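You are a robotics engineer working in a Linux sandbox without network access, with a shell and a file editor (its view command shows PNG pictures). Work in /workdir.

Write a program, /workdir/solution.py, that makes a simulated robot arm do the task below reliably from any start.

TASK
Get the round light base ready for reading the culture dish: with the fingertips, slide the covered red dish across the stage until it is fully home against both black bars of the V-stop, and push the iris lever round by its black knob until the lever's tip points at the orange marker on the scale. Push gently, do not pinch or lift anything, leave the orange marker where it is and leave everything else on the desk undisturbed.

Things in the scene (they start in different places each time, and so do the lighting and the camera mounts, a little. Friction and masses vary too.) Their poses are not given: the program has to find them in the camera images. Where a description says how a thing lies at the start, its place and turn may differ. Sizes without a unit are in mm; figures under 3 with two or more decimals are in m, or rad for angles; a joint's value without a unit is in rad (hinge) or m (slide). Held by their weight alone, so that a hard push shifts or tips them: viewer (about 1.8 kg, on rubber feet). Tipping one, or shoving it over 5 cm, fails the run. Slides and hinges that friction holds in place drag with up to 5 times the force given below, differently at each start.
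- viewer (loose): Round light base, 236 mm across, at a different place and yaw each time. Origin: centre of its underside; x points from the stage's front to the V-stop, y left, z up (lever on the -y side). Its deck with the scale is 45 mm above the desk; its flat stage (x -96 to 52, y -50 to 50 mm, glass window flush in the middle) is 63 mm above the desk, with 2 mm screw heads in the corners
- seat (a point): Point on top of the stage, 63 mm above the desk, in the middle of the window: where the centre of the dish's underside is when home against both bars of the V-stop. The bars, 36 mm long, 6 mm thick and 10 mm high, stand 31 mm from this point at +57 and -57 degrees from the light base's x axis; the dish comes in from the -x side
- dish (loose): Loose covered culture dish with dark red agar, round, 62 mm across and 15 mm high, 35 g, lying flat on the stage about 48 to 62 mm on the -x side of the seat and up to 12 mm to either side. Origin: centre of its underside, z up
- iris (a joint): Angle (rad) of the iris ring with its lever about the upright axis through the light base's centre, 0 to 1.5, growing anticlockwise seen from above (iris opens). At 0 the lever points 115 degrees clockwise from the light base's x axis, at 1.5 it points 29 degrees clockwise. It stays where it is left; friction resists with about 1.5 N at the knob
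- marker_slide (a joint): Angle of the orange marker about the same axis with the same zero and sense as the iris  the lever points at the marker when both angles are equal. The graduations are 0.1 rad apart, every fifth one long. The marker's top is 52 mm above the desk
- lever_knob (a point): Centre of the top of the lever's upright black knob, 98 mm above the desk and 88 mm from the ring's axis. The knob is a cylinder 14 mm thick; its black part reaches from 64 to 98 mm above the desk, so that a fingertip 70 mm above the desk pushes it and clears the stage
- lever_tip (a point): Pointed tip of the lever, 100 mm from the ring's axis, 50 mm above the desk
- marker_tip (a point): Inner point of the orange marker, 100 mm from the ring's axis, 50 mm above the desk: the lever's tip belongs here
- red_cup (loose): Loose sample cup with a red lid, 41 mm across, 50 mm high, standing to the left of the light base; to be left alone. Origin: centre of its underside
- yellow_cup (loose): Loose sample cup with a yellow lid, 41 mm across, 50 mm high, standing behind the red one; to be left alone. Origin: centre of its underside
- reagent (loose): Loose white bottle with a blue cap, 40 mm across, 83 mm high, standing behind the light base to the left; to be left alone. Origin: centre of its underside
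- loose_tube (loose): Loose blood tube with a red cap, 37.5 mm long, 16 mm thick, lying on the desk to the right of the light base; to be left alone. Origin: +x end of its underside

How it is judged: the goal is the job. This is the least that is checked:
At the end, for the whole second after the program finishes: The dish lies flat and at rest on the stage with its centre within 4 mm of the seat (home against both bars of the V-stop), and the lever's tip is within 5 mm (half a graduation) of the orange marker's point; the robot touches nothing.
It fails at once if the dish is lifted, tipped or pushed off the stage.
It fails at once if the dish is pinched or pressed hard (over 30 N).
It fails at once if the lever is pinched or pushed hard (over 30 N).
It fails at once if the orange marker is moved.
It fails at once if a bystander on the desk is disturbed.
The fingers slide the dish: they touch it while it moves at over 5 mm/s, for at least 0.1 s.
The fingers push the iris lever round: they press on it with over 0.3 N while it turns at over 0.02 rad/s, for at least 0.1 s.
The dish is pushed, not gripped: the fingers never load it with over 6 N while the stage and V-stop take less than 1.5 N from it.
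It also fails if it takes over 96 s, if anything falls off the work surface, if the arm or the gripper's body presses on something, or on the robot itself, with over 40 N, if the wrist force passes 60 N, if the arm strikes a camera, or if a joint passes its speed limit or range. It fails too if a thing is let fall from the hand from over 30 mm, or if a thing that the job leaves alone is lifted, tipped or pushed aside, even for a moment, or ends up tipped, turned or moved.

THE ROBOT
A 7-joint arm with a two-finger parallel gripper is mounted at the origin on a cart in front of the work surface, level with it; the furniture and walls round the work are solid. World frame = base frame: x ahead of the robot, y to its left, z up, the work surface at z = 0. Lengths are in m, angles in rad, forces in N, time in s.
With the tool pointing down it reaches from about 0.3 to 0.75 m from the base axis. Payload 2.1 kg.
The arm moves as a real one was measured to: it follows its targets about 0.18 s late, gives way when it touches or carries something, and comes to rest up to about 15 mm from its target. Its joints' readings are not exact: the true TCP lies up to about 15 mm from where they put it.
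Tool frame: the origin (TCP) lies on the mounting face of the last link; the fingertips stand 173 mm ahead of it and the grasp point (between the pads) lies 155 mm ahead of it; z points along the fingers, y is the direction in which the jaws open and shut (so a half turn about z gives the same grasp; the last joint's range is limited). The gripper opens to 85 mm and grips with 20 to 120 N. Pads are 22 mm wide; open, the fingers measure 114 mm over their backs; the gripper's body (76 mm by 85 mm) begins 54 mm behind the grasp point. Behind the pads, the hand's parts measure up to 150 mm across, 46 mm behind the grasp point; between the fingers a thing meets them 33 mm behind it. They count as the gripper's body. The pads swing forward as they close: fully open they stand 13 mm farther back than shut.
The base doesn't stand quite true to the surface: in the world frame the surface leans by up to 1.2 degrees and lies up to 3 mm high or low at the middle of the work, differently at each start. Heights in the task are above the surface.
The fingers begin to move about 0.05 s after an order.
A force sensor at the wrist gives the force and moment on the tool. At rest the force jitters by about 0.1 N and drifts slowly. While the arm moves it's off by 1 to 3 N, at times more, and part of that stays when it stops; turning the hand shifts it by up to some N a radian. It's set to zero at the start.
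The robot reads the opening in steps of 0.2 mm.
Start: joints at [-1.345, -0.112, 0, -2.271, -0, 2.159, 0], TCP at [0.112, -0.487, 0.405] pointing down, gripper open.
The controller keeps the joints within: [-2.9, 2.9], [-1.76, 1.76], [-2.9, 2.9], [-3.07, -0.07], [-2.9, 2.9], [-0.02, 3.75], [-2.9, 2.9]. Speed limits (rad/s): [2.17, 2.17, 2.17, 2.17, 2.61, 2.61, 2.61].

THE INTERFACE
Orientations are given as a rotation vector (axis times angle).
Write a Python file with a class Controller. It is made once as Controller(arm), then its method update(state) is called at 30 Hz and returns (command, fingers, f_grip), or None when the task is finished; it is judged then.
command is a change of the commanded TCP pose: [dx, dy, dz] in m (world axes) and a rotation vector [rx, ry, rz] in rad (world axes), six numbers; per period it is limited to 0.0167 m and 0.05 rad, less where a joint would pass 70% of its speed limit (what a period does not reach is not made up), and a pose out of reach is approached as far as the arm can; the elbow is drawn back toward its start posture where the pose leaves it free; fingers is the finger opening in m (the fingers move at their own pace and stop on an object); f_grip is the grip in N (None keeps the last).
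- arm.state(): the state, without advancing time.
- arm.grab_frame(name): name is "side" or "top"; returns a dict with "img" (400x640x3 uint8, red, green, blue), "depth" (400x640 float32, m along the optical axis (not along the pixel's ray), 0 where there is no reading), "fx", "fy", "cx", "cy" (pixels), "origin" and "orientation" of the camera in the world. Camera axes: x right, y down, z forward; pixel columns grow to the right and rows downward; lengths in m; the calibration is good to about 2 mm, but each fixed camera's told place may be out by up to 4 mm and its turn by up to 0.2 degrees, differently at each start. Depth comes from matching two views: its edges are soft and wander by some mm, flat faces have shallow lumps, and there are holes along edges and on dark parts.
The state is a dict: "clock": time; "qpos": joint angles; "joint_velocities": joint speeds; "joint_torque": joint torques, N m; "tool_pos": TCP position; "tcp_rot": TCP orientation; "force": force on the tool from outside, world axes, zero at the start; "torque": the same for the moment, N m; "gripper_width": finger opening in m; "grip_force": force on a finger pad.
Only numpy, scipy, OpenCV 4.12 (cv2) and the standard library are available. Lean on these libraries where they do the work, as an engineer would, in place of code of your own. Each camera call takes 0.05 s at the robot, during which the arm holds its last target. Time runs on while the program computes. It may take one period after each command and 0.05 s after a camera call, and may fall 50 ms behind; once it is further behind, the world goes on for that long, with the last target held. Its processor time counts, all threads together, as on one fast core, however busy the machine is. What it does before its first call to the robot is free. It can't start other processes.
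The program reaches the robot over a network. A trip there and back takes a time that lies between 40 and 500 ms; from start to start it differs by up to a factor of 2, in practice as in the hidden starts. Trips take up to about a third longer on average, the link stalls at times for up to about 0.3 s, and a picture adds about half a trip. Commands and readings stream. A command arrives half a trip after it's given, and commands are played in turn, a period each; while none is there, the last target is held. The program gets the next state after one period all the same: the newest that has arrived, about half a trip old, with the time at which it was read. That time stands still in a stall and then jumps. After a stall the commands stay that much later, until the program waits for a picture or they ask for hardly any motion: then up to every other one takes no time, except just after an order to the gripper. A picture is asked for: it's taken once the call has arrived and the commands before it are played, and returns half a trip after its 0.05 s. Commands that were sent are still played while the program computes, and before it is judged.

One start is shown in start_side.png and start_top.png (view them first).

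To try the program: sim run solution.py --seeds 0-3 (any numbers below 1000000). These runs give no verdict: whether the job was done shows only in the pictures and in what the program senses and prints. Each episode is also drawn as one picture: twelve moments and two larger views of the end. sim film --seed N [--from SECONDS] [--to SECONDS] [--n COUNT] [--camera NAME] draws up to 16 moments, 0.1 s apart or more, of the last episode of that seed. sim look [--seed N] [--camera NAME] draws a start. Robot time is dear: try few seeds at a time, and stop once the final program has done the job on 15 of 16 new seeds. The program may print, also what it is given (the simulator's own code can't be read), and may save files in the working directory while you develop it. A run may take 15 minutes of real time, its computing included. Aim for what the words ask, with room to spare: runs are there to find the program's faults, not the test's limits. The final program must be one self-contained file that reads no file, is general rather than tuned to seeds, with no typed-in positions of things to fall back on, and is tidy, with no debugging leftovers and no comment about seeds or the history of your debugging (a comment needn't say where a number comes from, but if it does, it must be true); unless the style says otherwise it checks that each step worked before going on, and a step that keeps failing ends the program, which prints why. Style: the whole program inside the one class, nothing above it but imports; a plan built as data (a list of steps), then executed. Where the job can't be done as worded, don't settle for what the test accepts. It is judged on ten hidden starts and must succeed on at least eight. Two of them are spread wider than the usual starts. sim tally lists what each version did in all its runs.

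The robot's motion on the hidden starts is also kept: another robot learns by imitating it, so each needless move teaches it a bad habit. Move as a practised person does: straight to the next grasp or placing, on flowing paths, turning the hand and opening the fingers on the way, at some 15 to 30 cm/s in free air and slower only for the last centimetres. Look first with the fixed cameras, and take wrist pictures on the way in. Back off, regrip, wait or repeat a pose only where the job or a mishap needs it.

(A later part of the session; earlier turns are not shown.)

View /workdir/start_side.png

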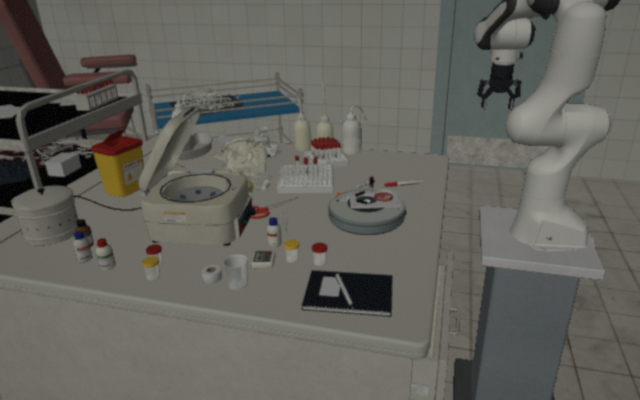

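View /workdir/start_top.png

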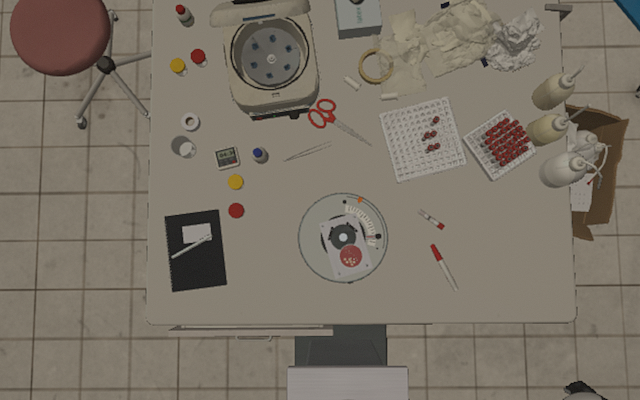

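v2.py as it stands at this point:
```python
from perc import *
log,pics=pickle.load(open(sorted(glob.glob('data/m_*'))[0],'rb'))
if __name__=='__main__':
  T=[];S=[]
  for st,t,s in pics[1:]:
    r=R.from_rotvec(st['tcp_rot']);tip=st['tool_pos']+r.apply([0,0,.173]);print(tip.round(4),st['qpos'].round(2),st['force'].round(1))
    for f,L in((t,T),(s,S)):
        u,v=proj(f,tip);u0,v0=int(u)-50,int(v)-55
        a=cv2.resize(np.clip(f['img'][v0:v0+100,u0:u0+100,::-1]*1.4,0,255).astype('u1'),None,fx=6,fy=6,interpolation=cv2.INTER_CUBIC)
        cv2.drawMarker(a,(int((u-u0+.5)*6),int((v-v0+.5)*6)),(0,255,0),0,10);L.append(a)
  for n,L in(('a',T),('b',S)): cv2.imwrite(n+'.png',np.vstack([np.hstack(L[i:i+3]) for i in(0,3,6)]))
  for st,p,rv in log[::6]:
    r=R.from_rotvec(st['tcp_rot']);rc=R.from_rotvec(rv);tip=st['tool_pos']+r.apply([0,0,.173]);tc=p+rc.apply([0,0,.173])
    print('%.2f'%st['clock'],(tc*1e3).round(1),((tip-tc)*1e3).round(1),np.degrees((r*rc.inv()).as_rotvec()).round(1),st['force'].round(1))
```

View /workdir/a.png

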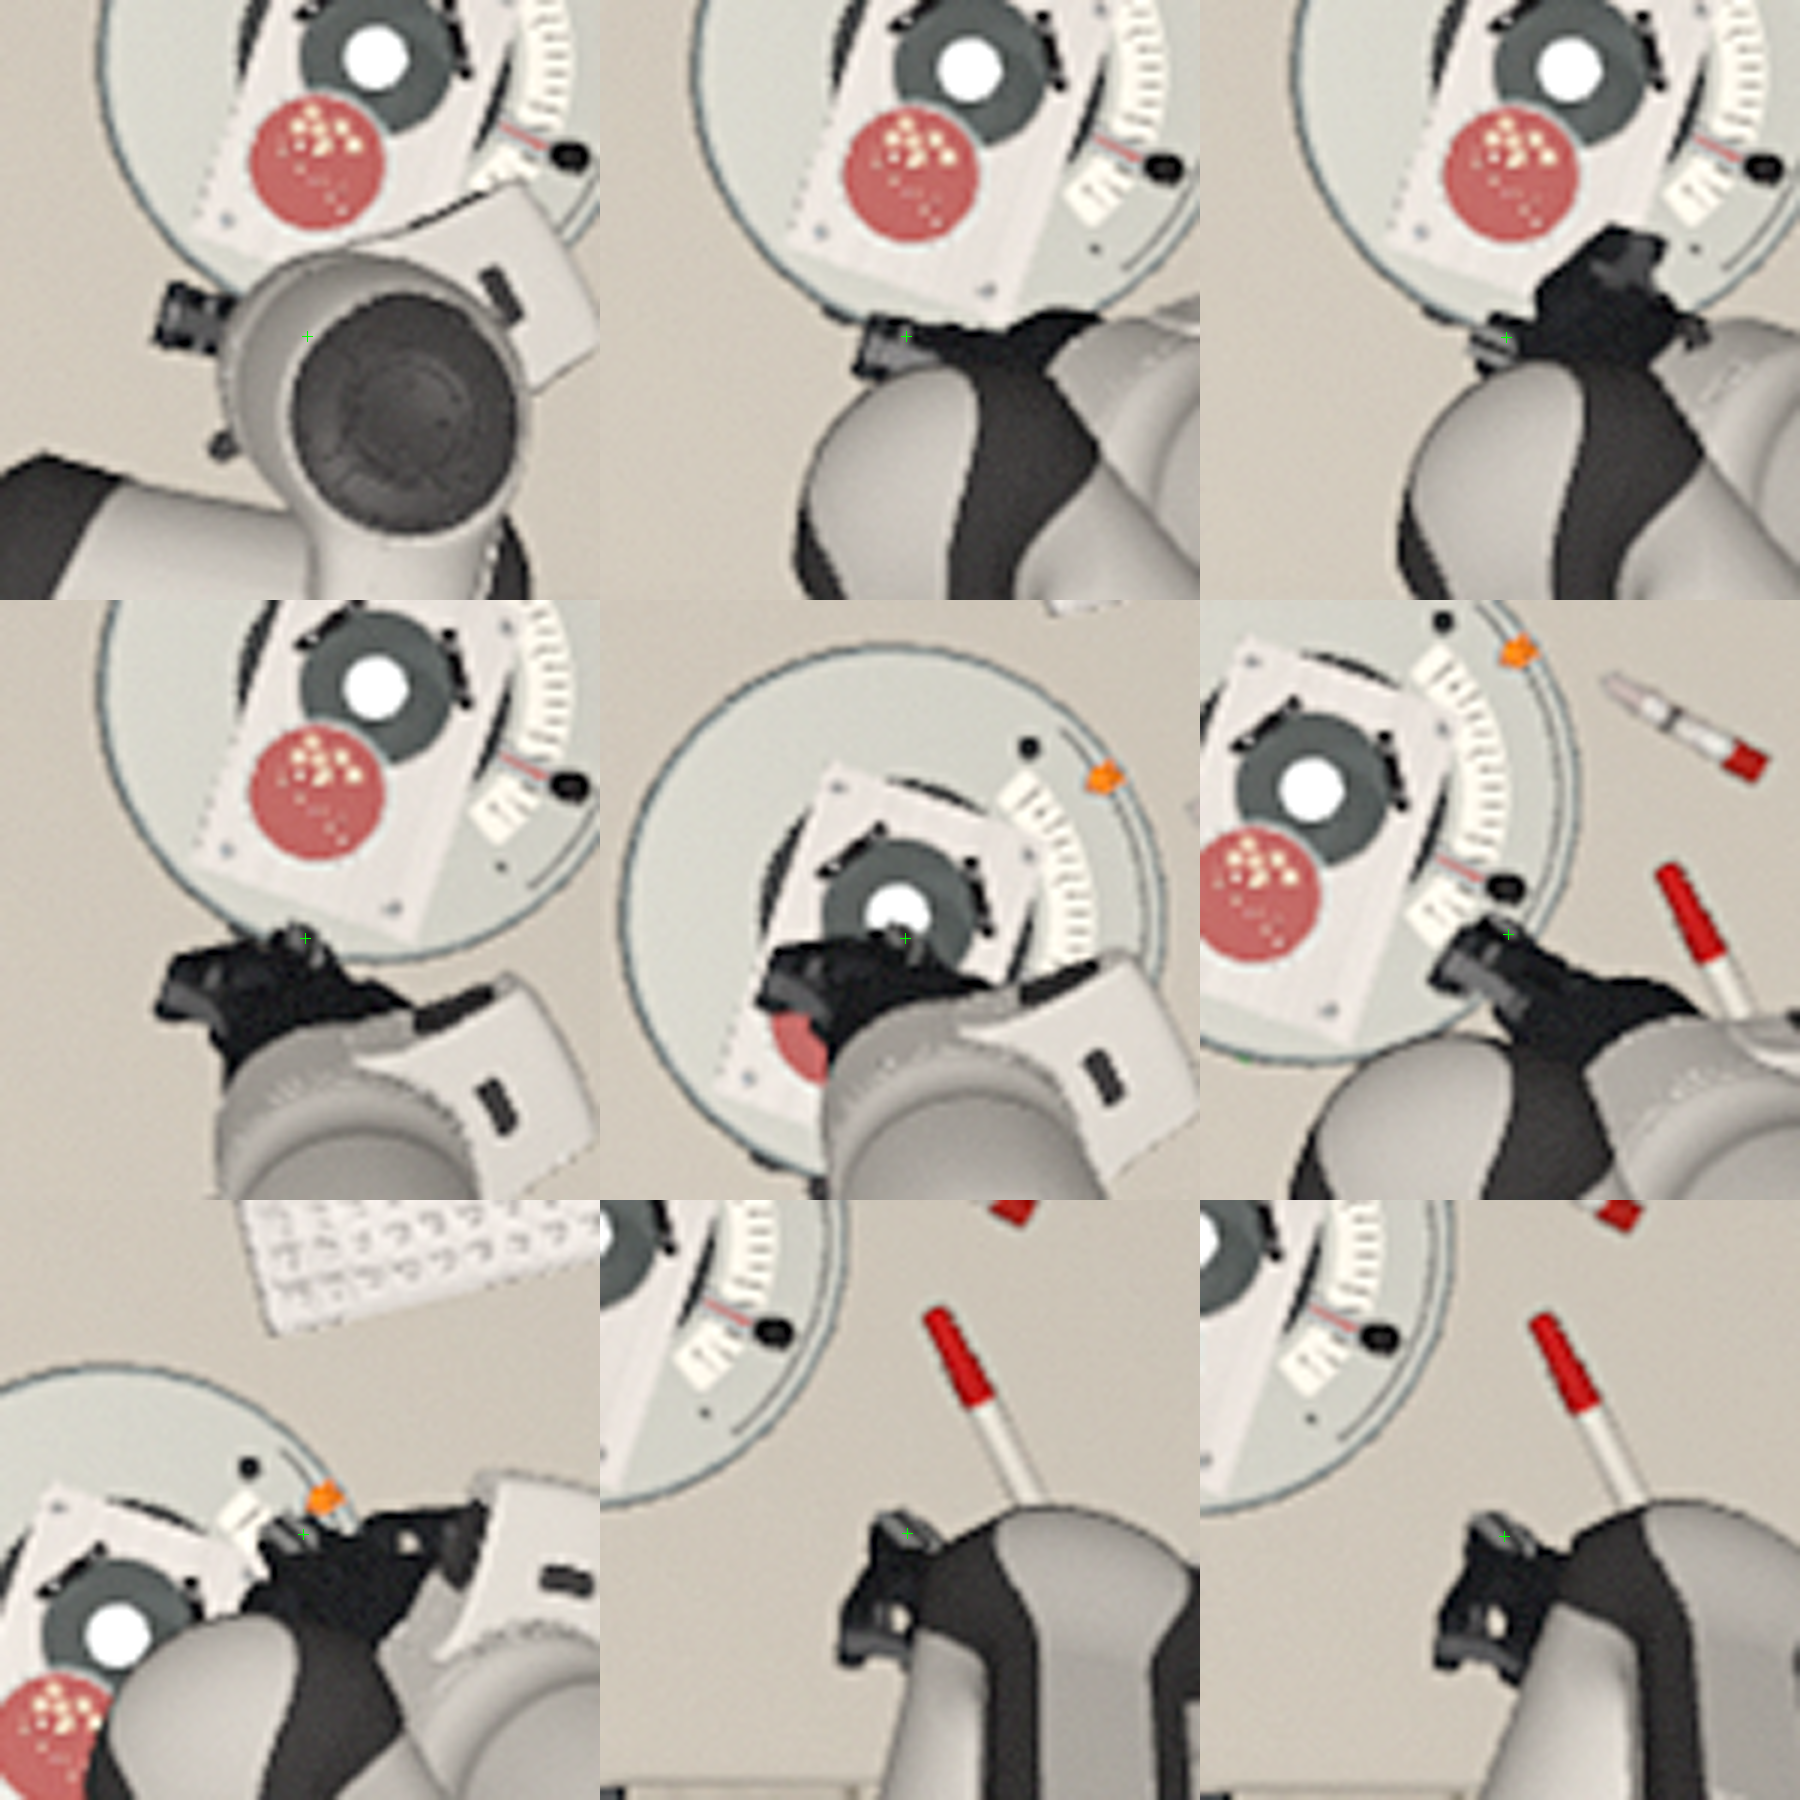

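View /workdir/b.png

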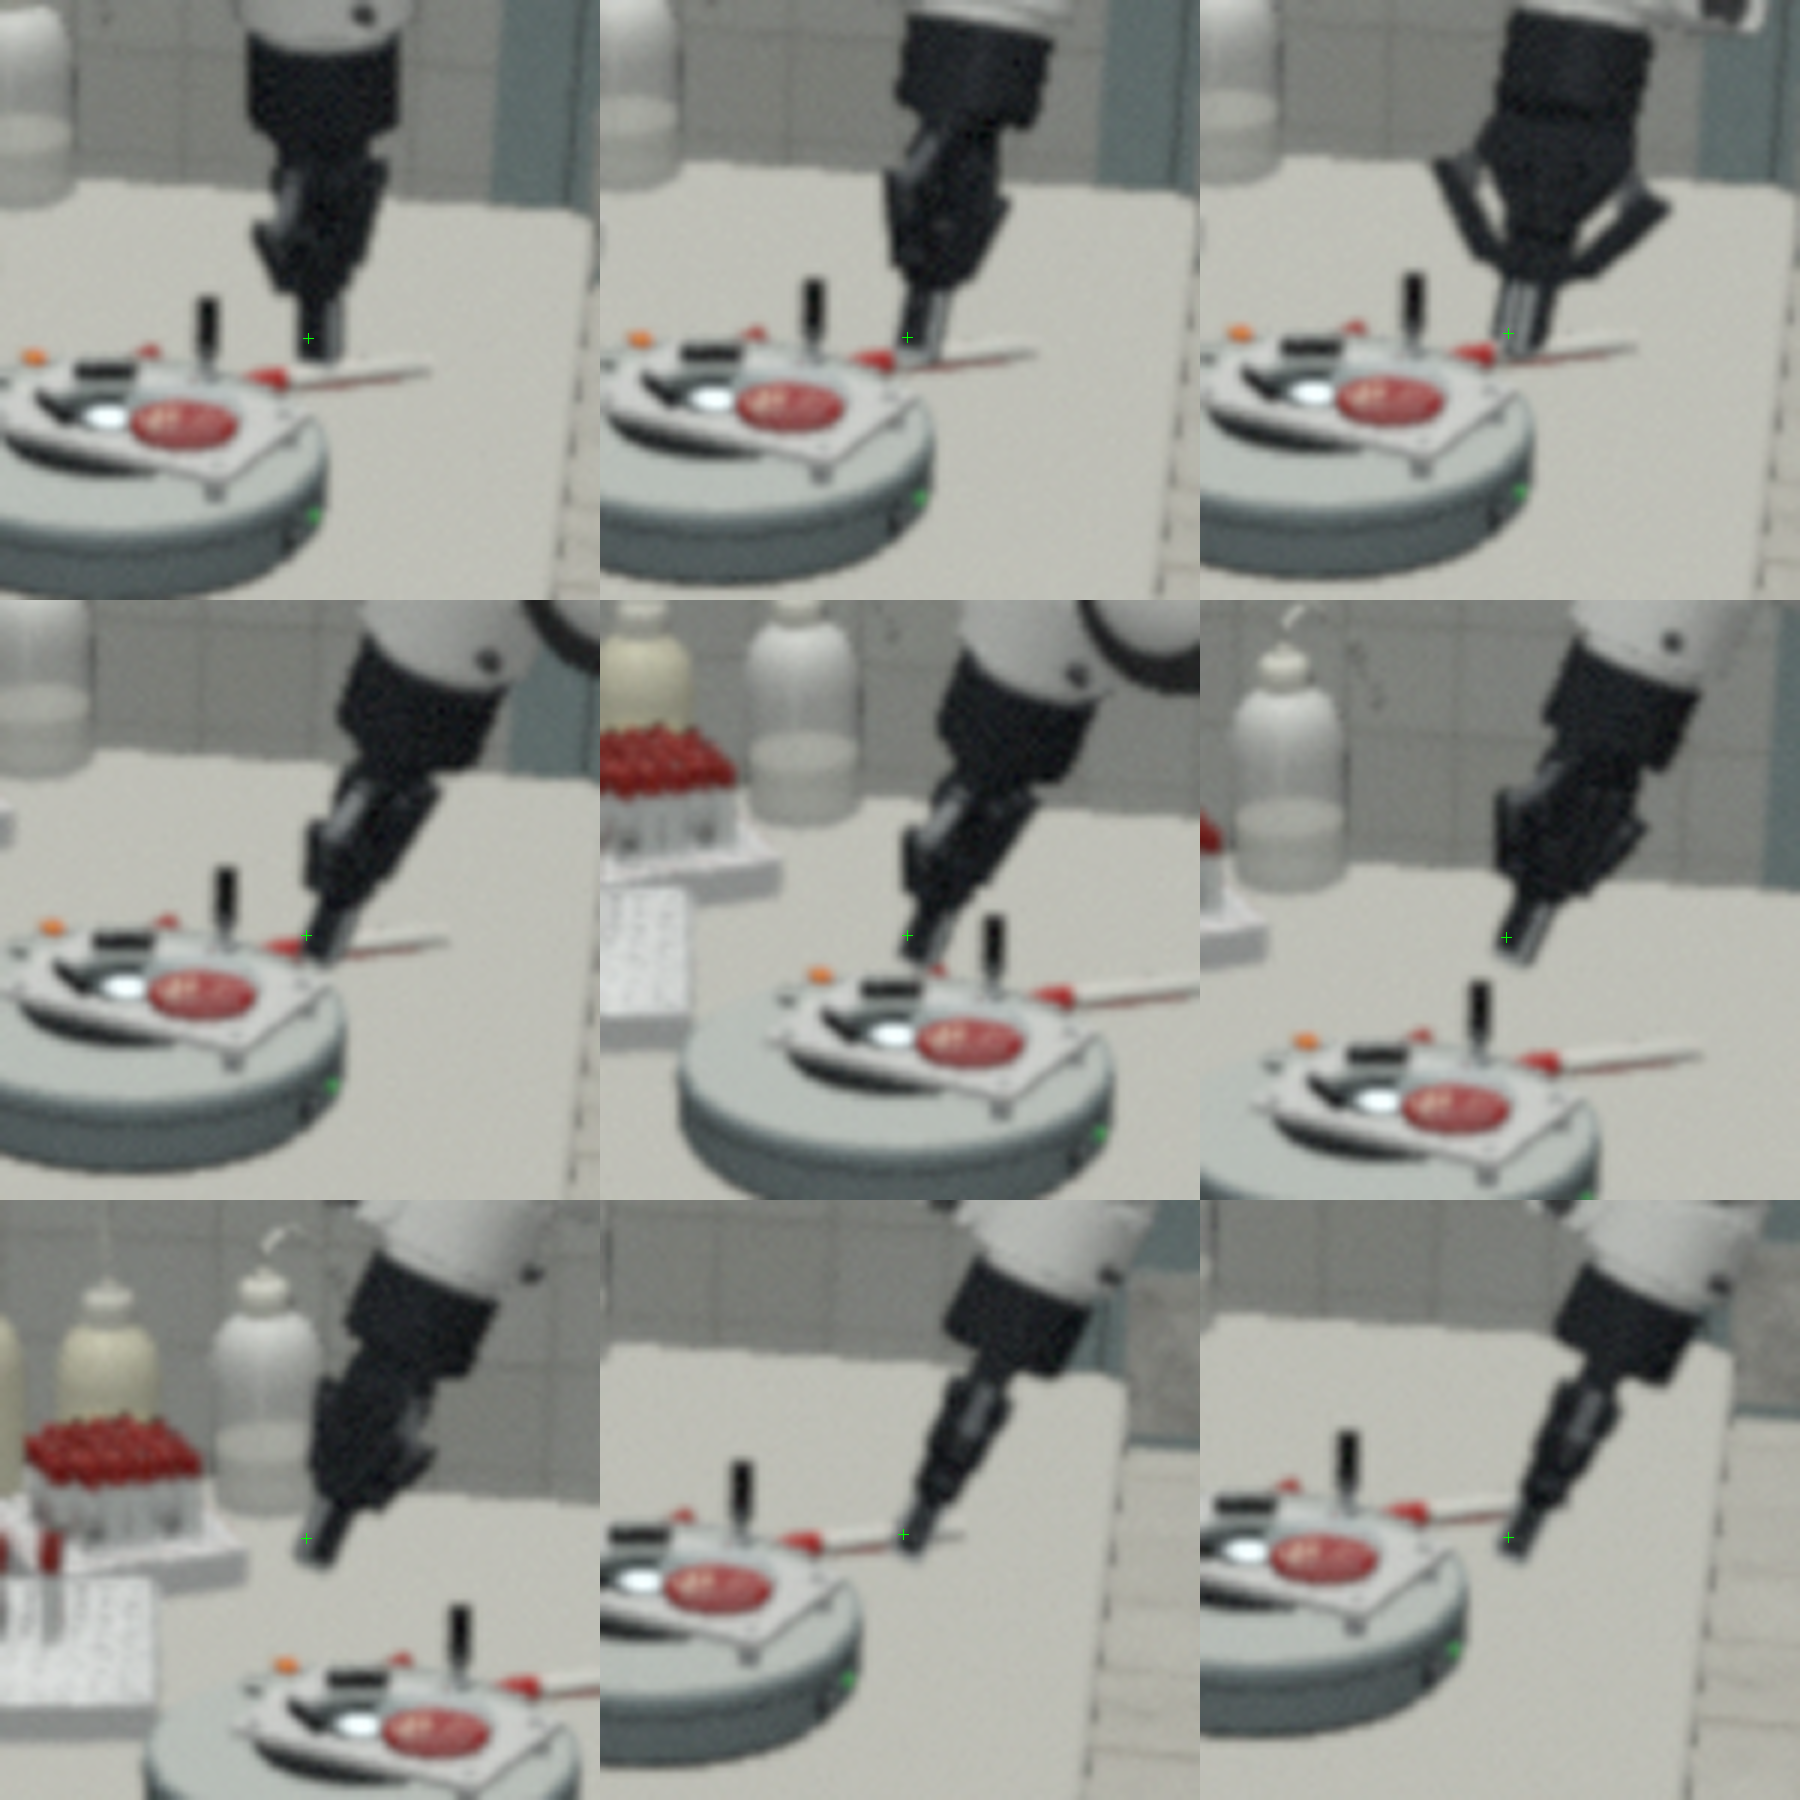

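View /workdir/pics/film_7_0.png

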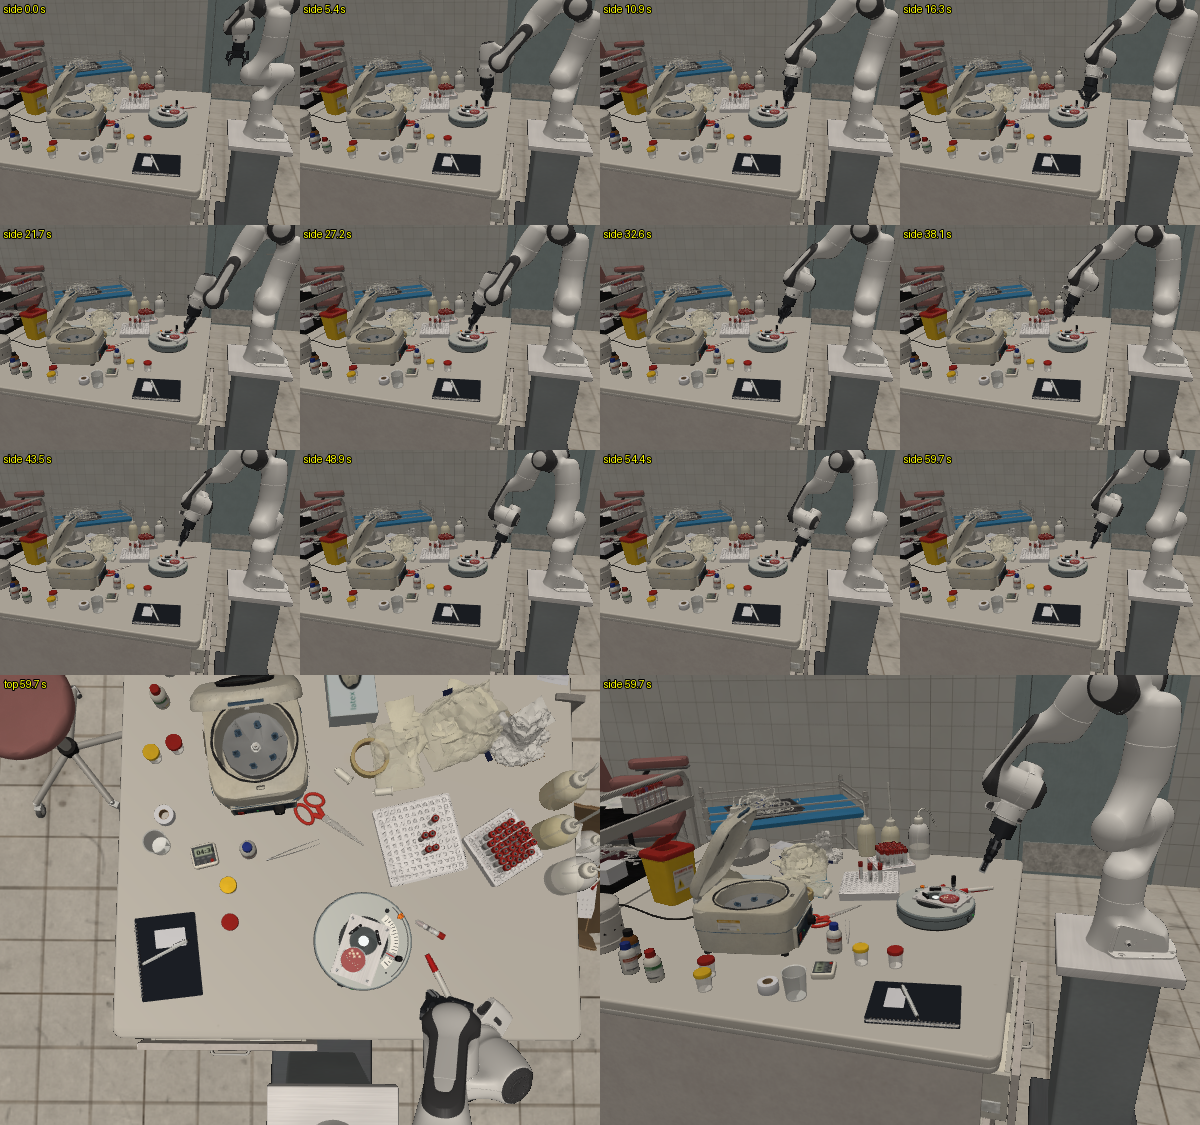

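```bash
cd /workdir; cat > v3.py <<'E'
from v2 import *
L=[]
for k in (1,3,5,7):
    st,t,f=pics[k]
    r=R.from_rotvec(st['tcp_rot']);tip=st['tool_pos']+r.apply([0,0,.173])
    u,v=proj(f,tip);u0,v0=int(u)-45,int(v)-75
    zt=((tip-f['origin'])@R.from_rotvec(f['orientation']).as_matrix())[2]
    d=f['depth'][v0:v0+100,u0:u0+80]
    b=cv2.applyColorMap(np.clip((d-zt+.15)/.2*255,0,255).astype('u1'),cv2.COLORMAP_TURBO);b[d==0]=255
    a=np.clip(f['img'][v0:v0+100,u0:u0+80,::-1]*2.0,0,255).astype('u1')
    L.append(cv2.resize(np.vstack([a,b]),None,fx=6,fy=6,interpolation=0))
cv2.imwrite('a.png',np.hstack(L))
L=[]
for st,fr in D[:4]:
    f=fr[1];c,_=plane(f);P=cloud(f);h=P[...,2]-P[...,:2]@c[:2]-c[2]
    e=h/np.abs(P[...,2]-f['origin'][2])*f['depth']
    L.append(cv2.resize(cv2.applyColorMap(np.clip(cv2.blur(e,(3,3))/.012*128+128,0,255).astype('u1'),cv2.COLORMAP_TURBO)[140:350,200:480],None,fx=3,fy=3))
cv2.imwrite('b.png',np.vstack([np.hstack(L[:2]),np.hstack(L[2:])]))
E
python3 v3.py
```

View /workdir/a.png

View /workdir/b.png

```text
/workdir/v3.py:16: RuntimeWarning: divide by zero encountered in divide
  e=h/np.abs(P[...,2]-f['origin'][2])*f['depth']
/workdir/v3.py:16: RuntimeWarning: invalid value encountered in multiply
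  e=h/np.abs(P[...,2]-f['origin'][2])*f['depth']
/workdir/v3.py:17: RuntimeWarning: invalid value encountered in cast
  L.append(cv2.resize(cv2.applyColorMap(np.clip(cv2.blur(e,(3,3))/.012*128+128,0,255).astype('u1'),cv2.COLORMAP_TURBO)[140:350,200:480],None,fx=3,fy=3))
```

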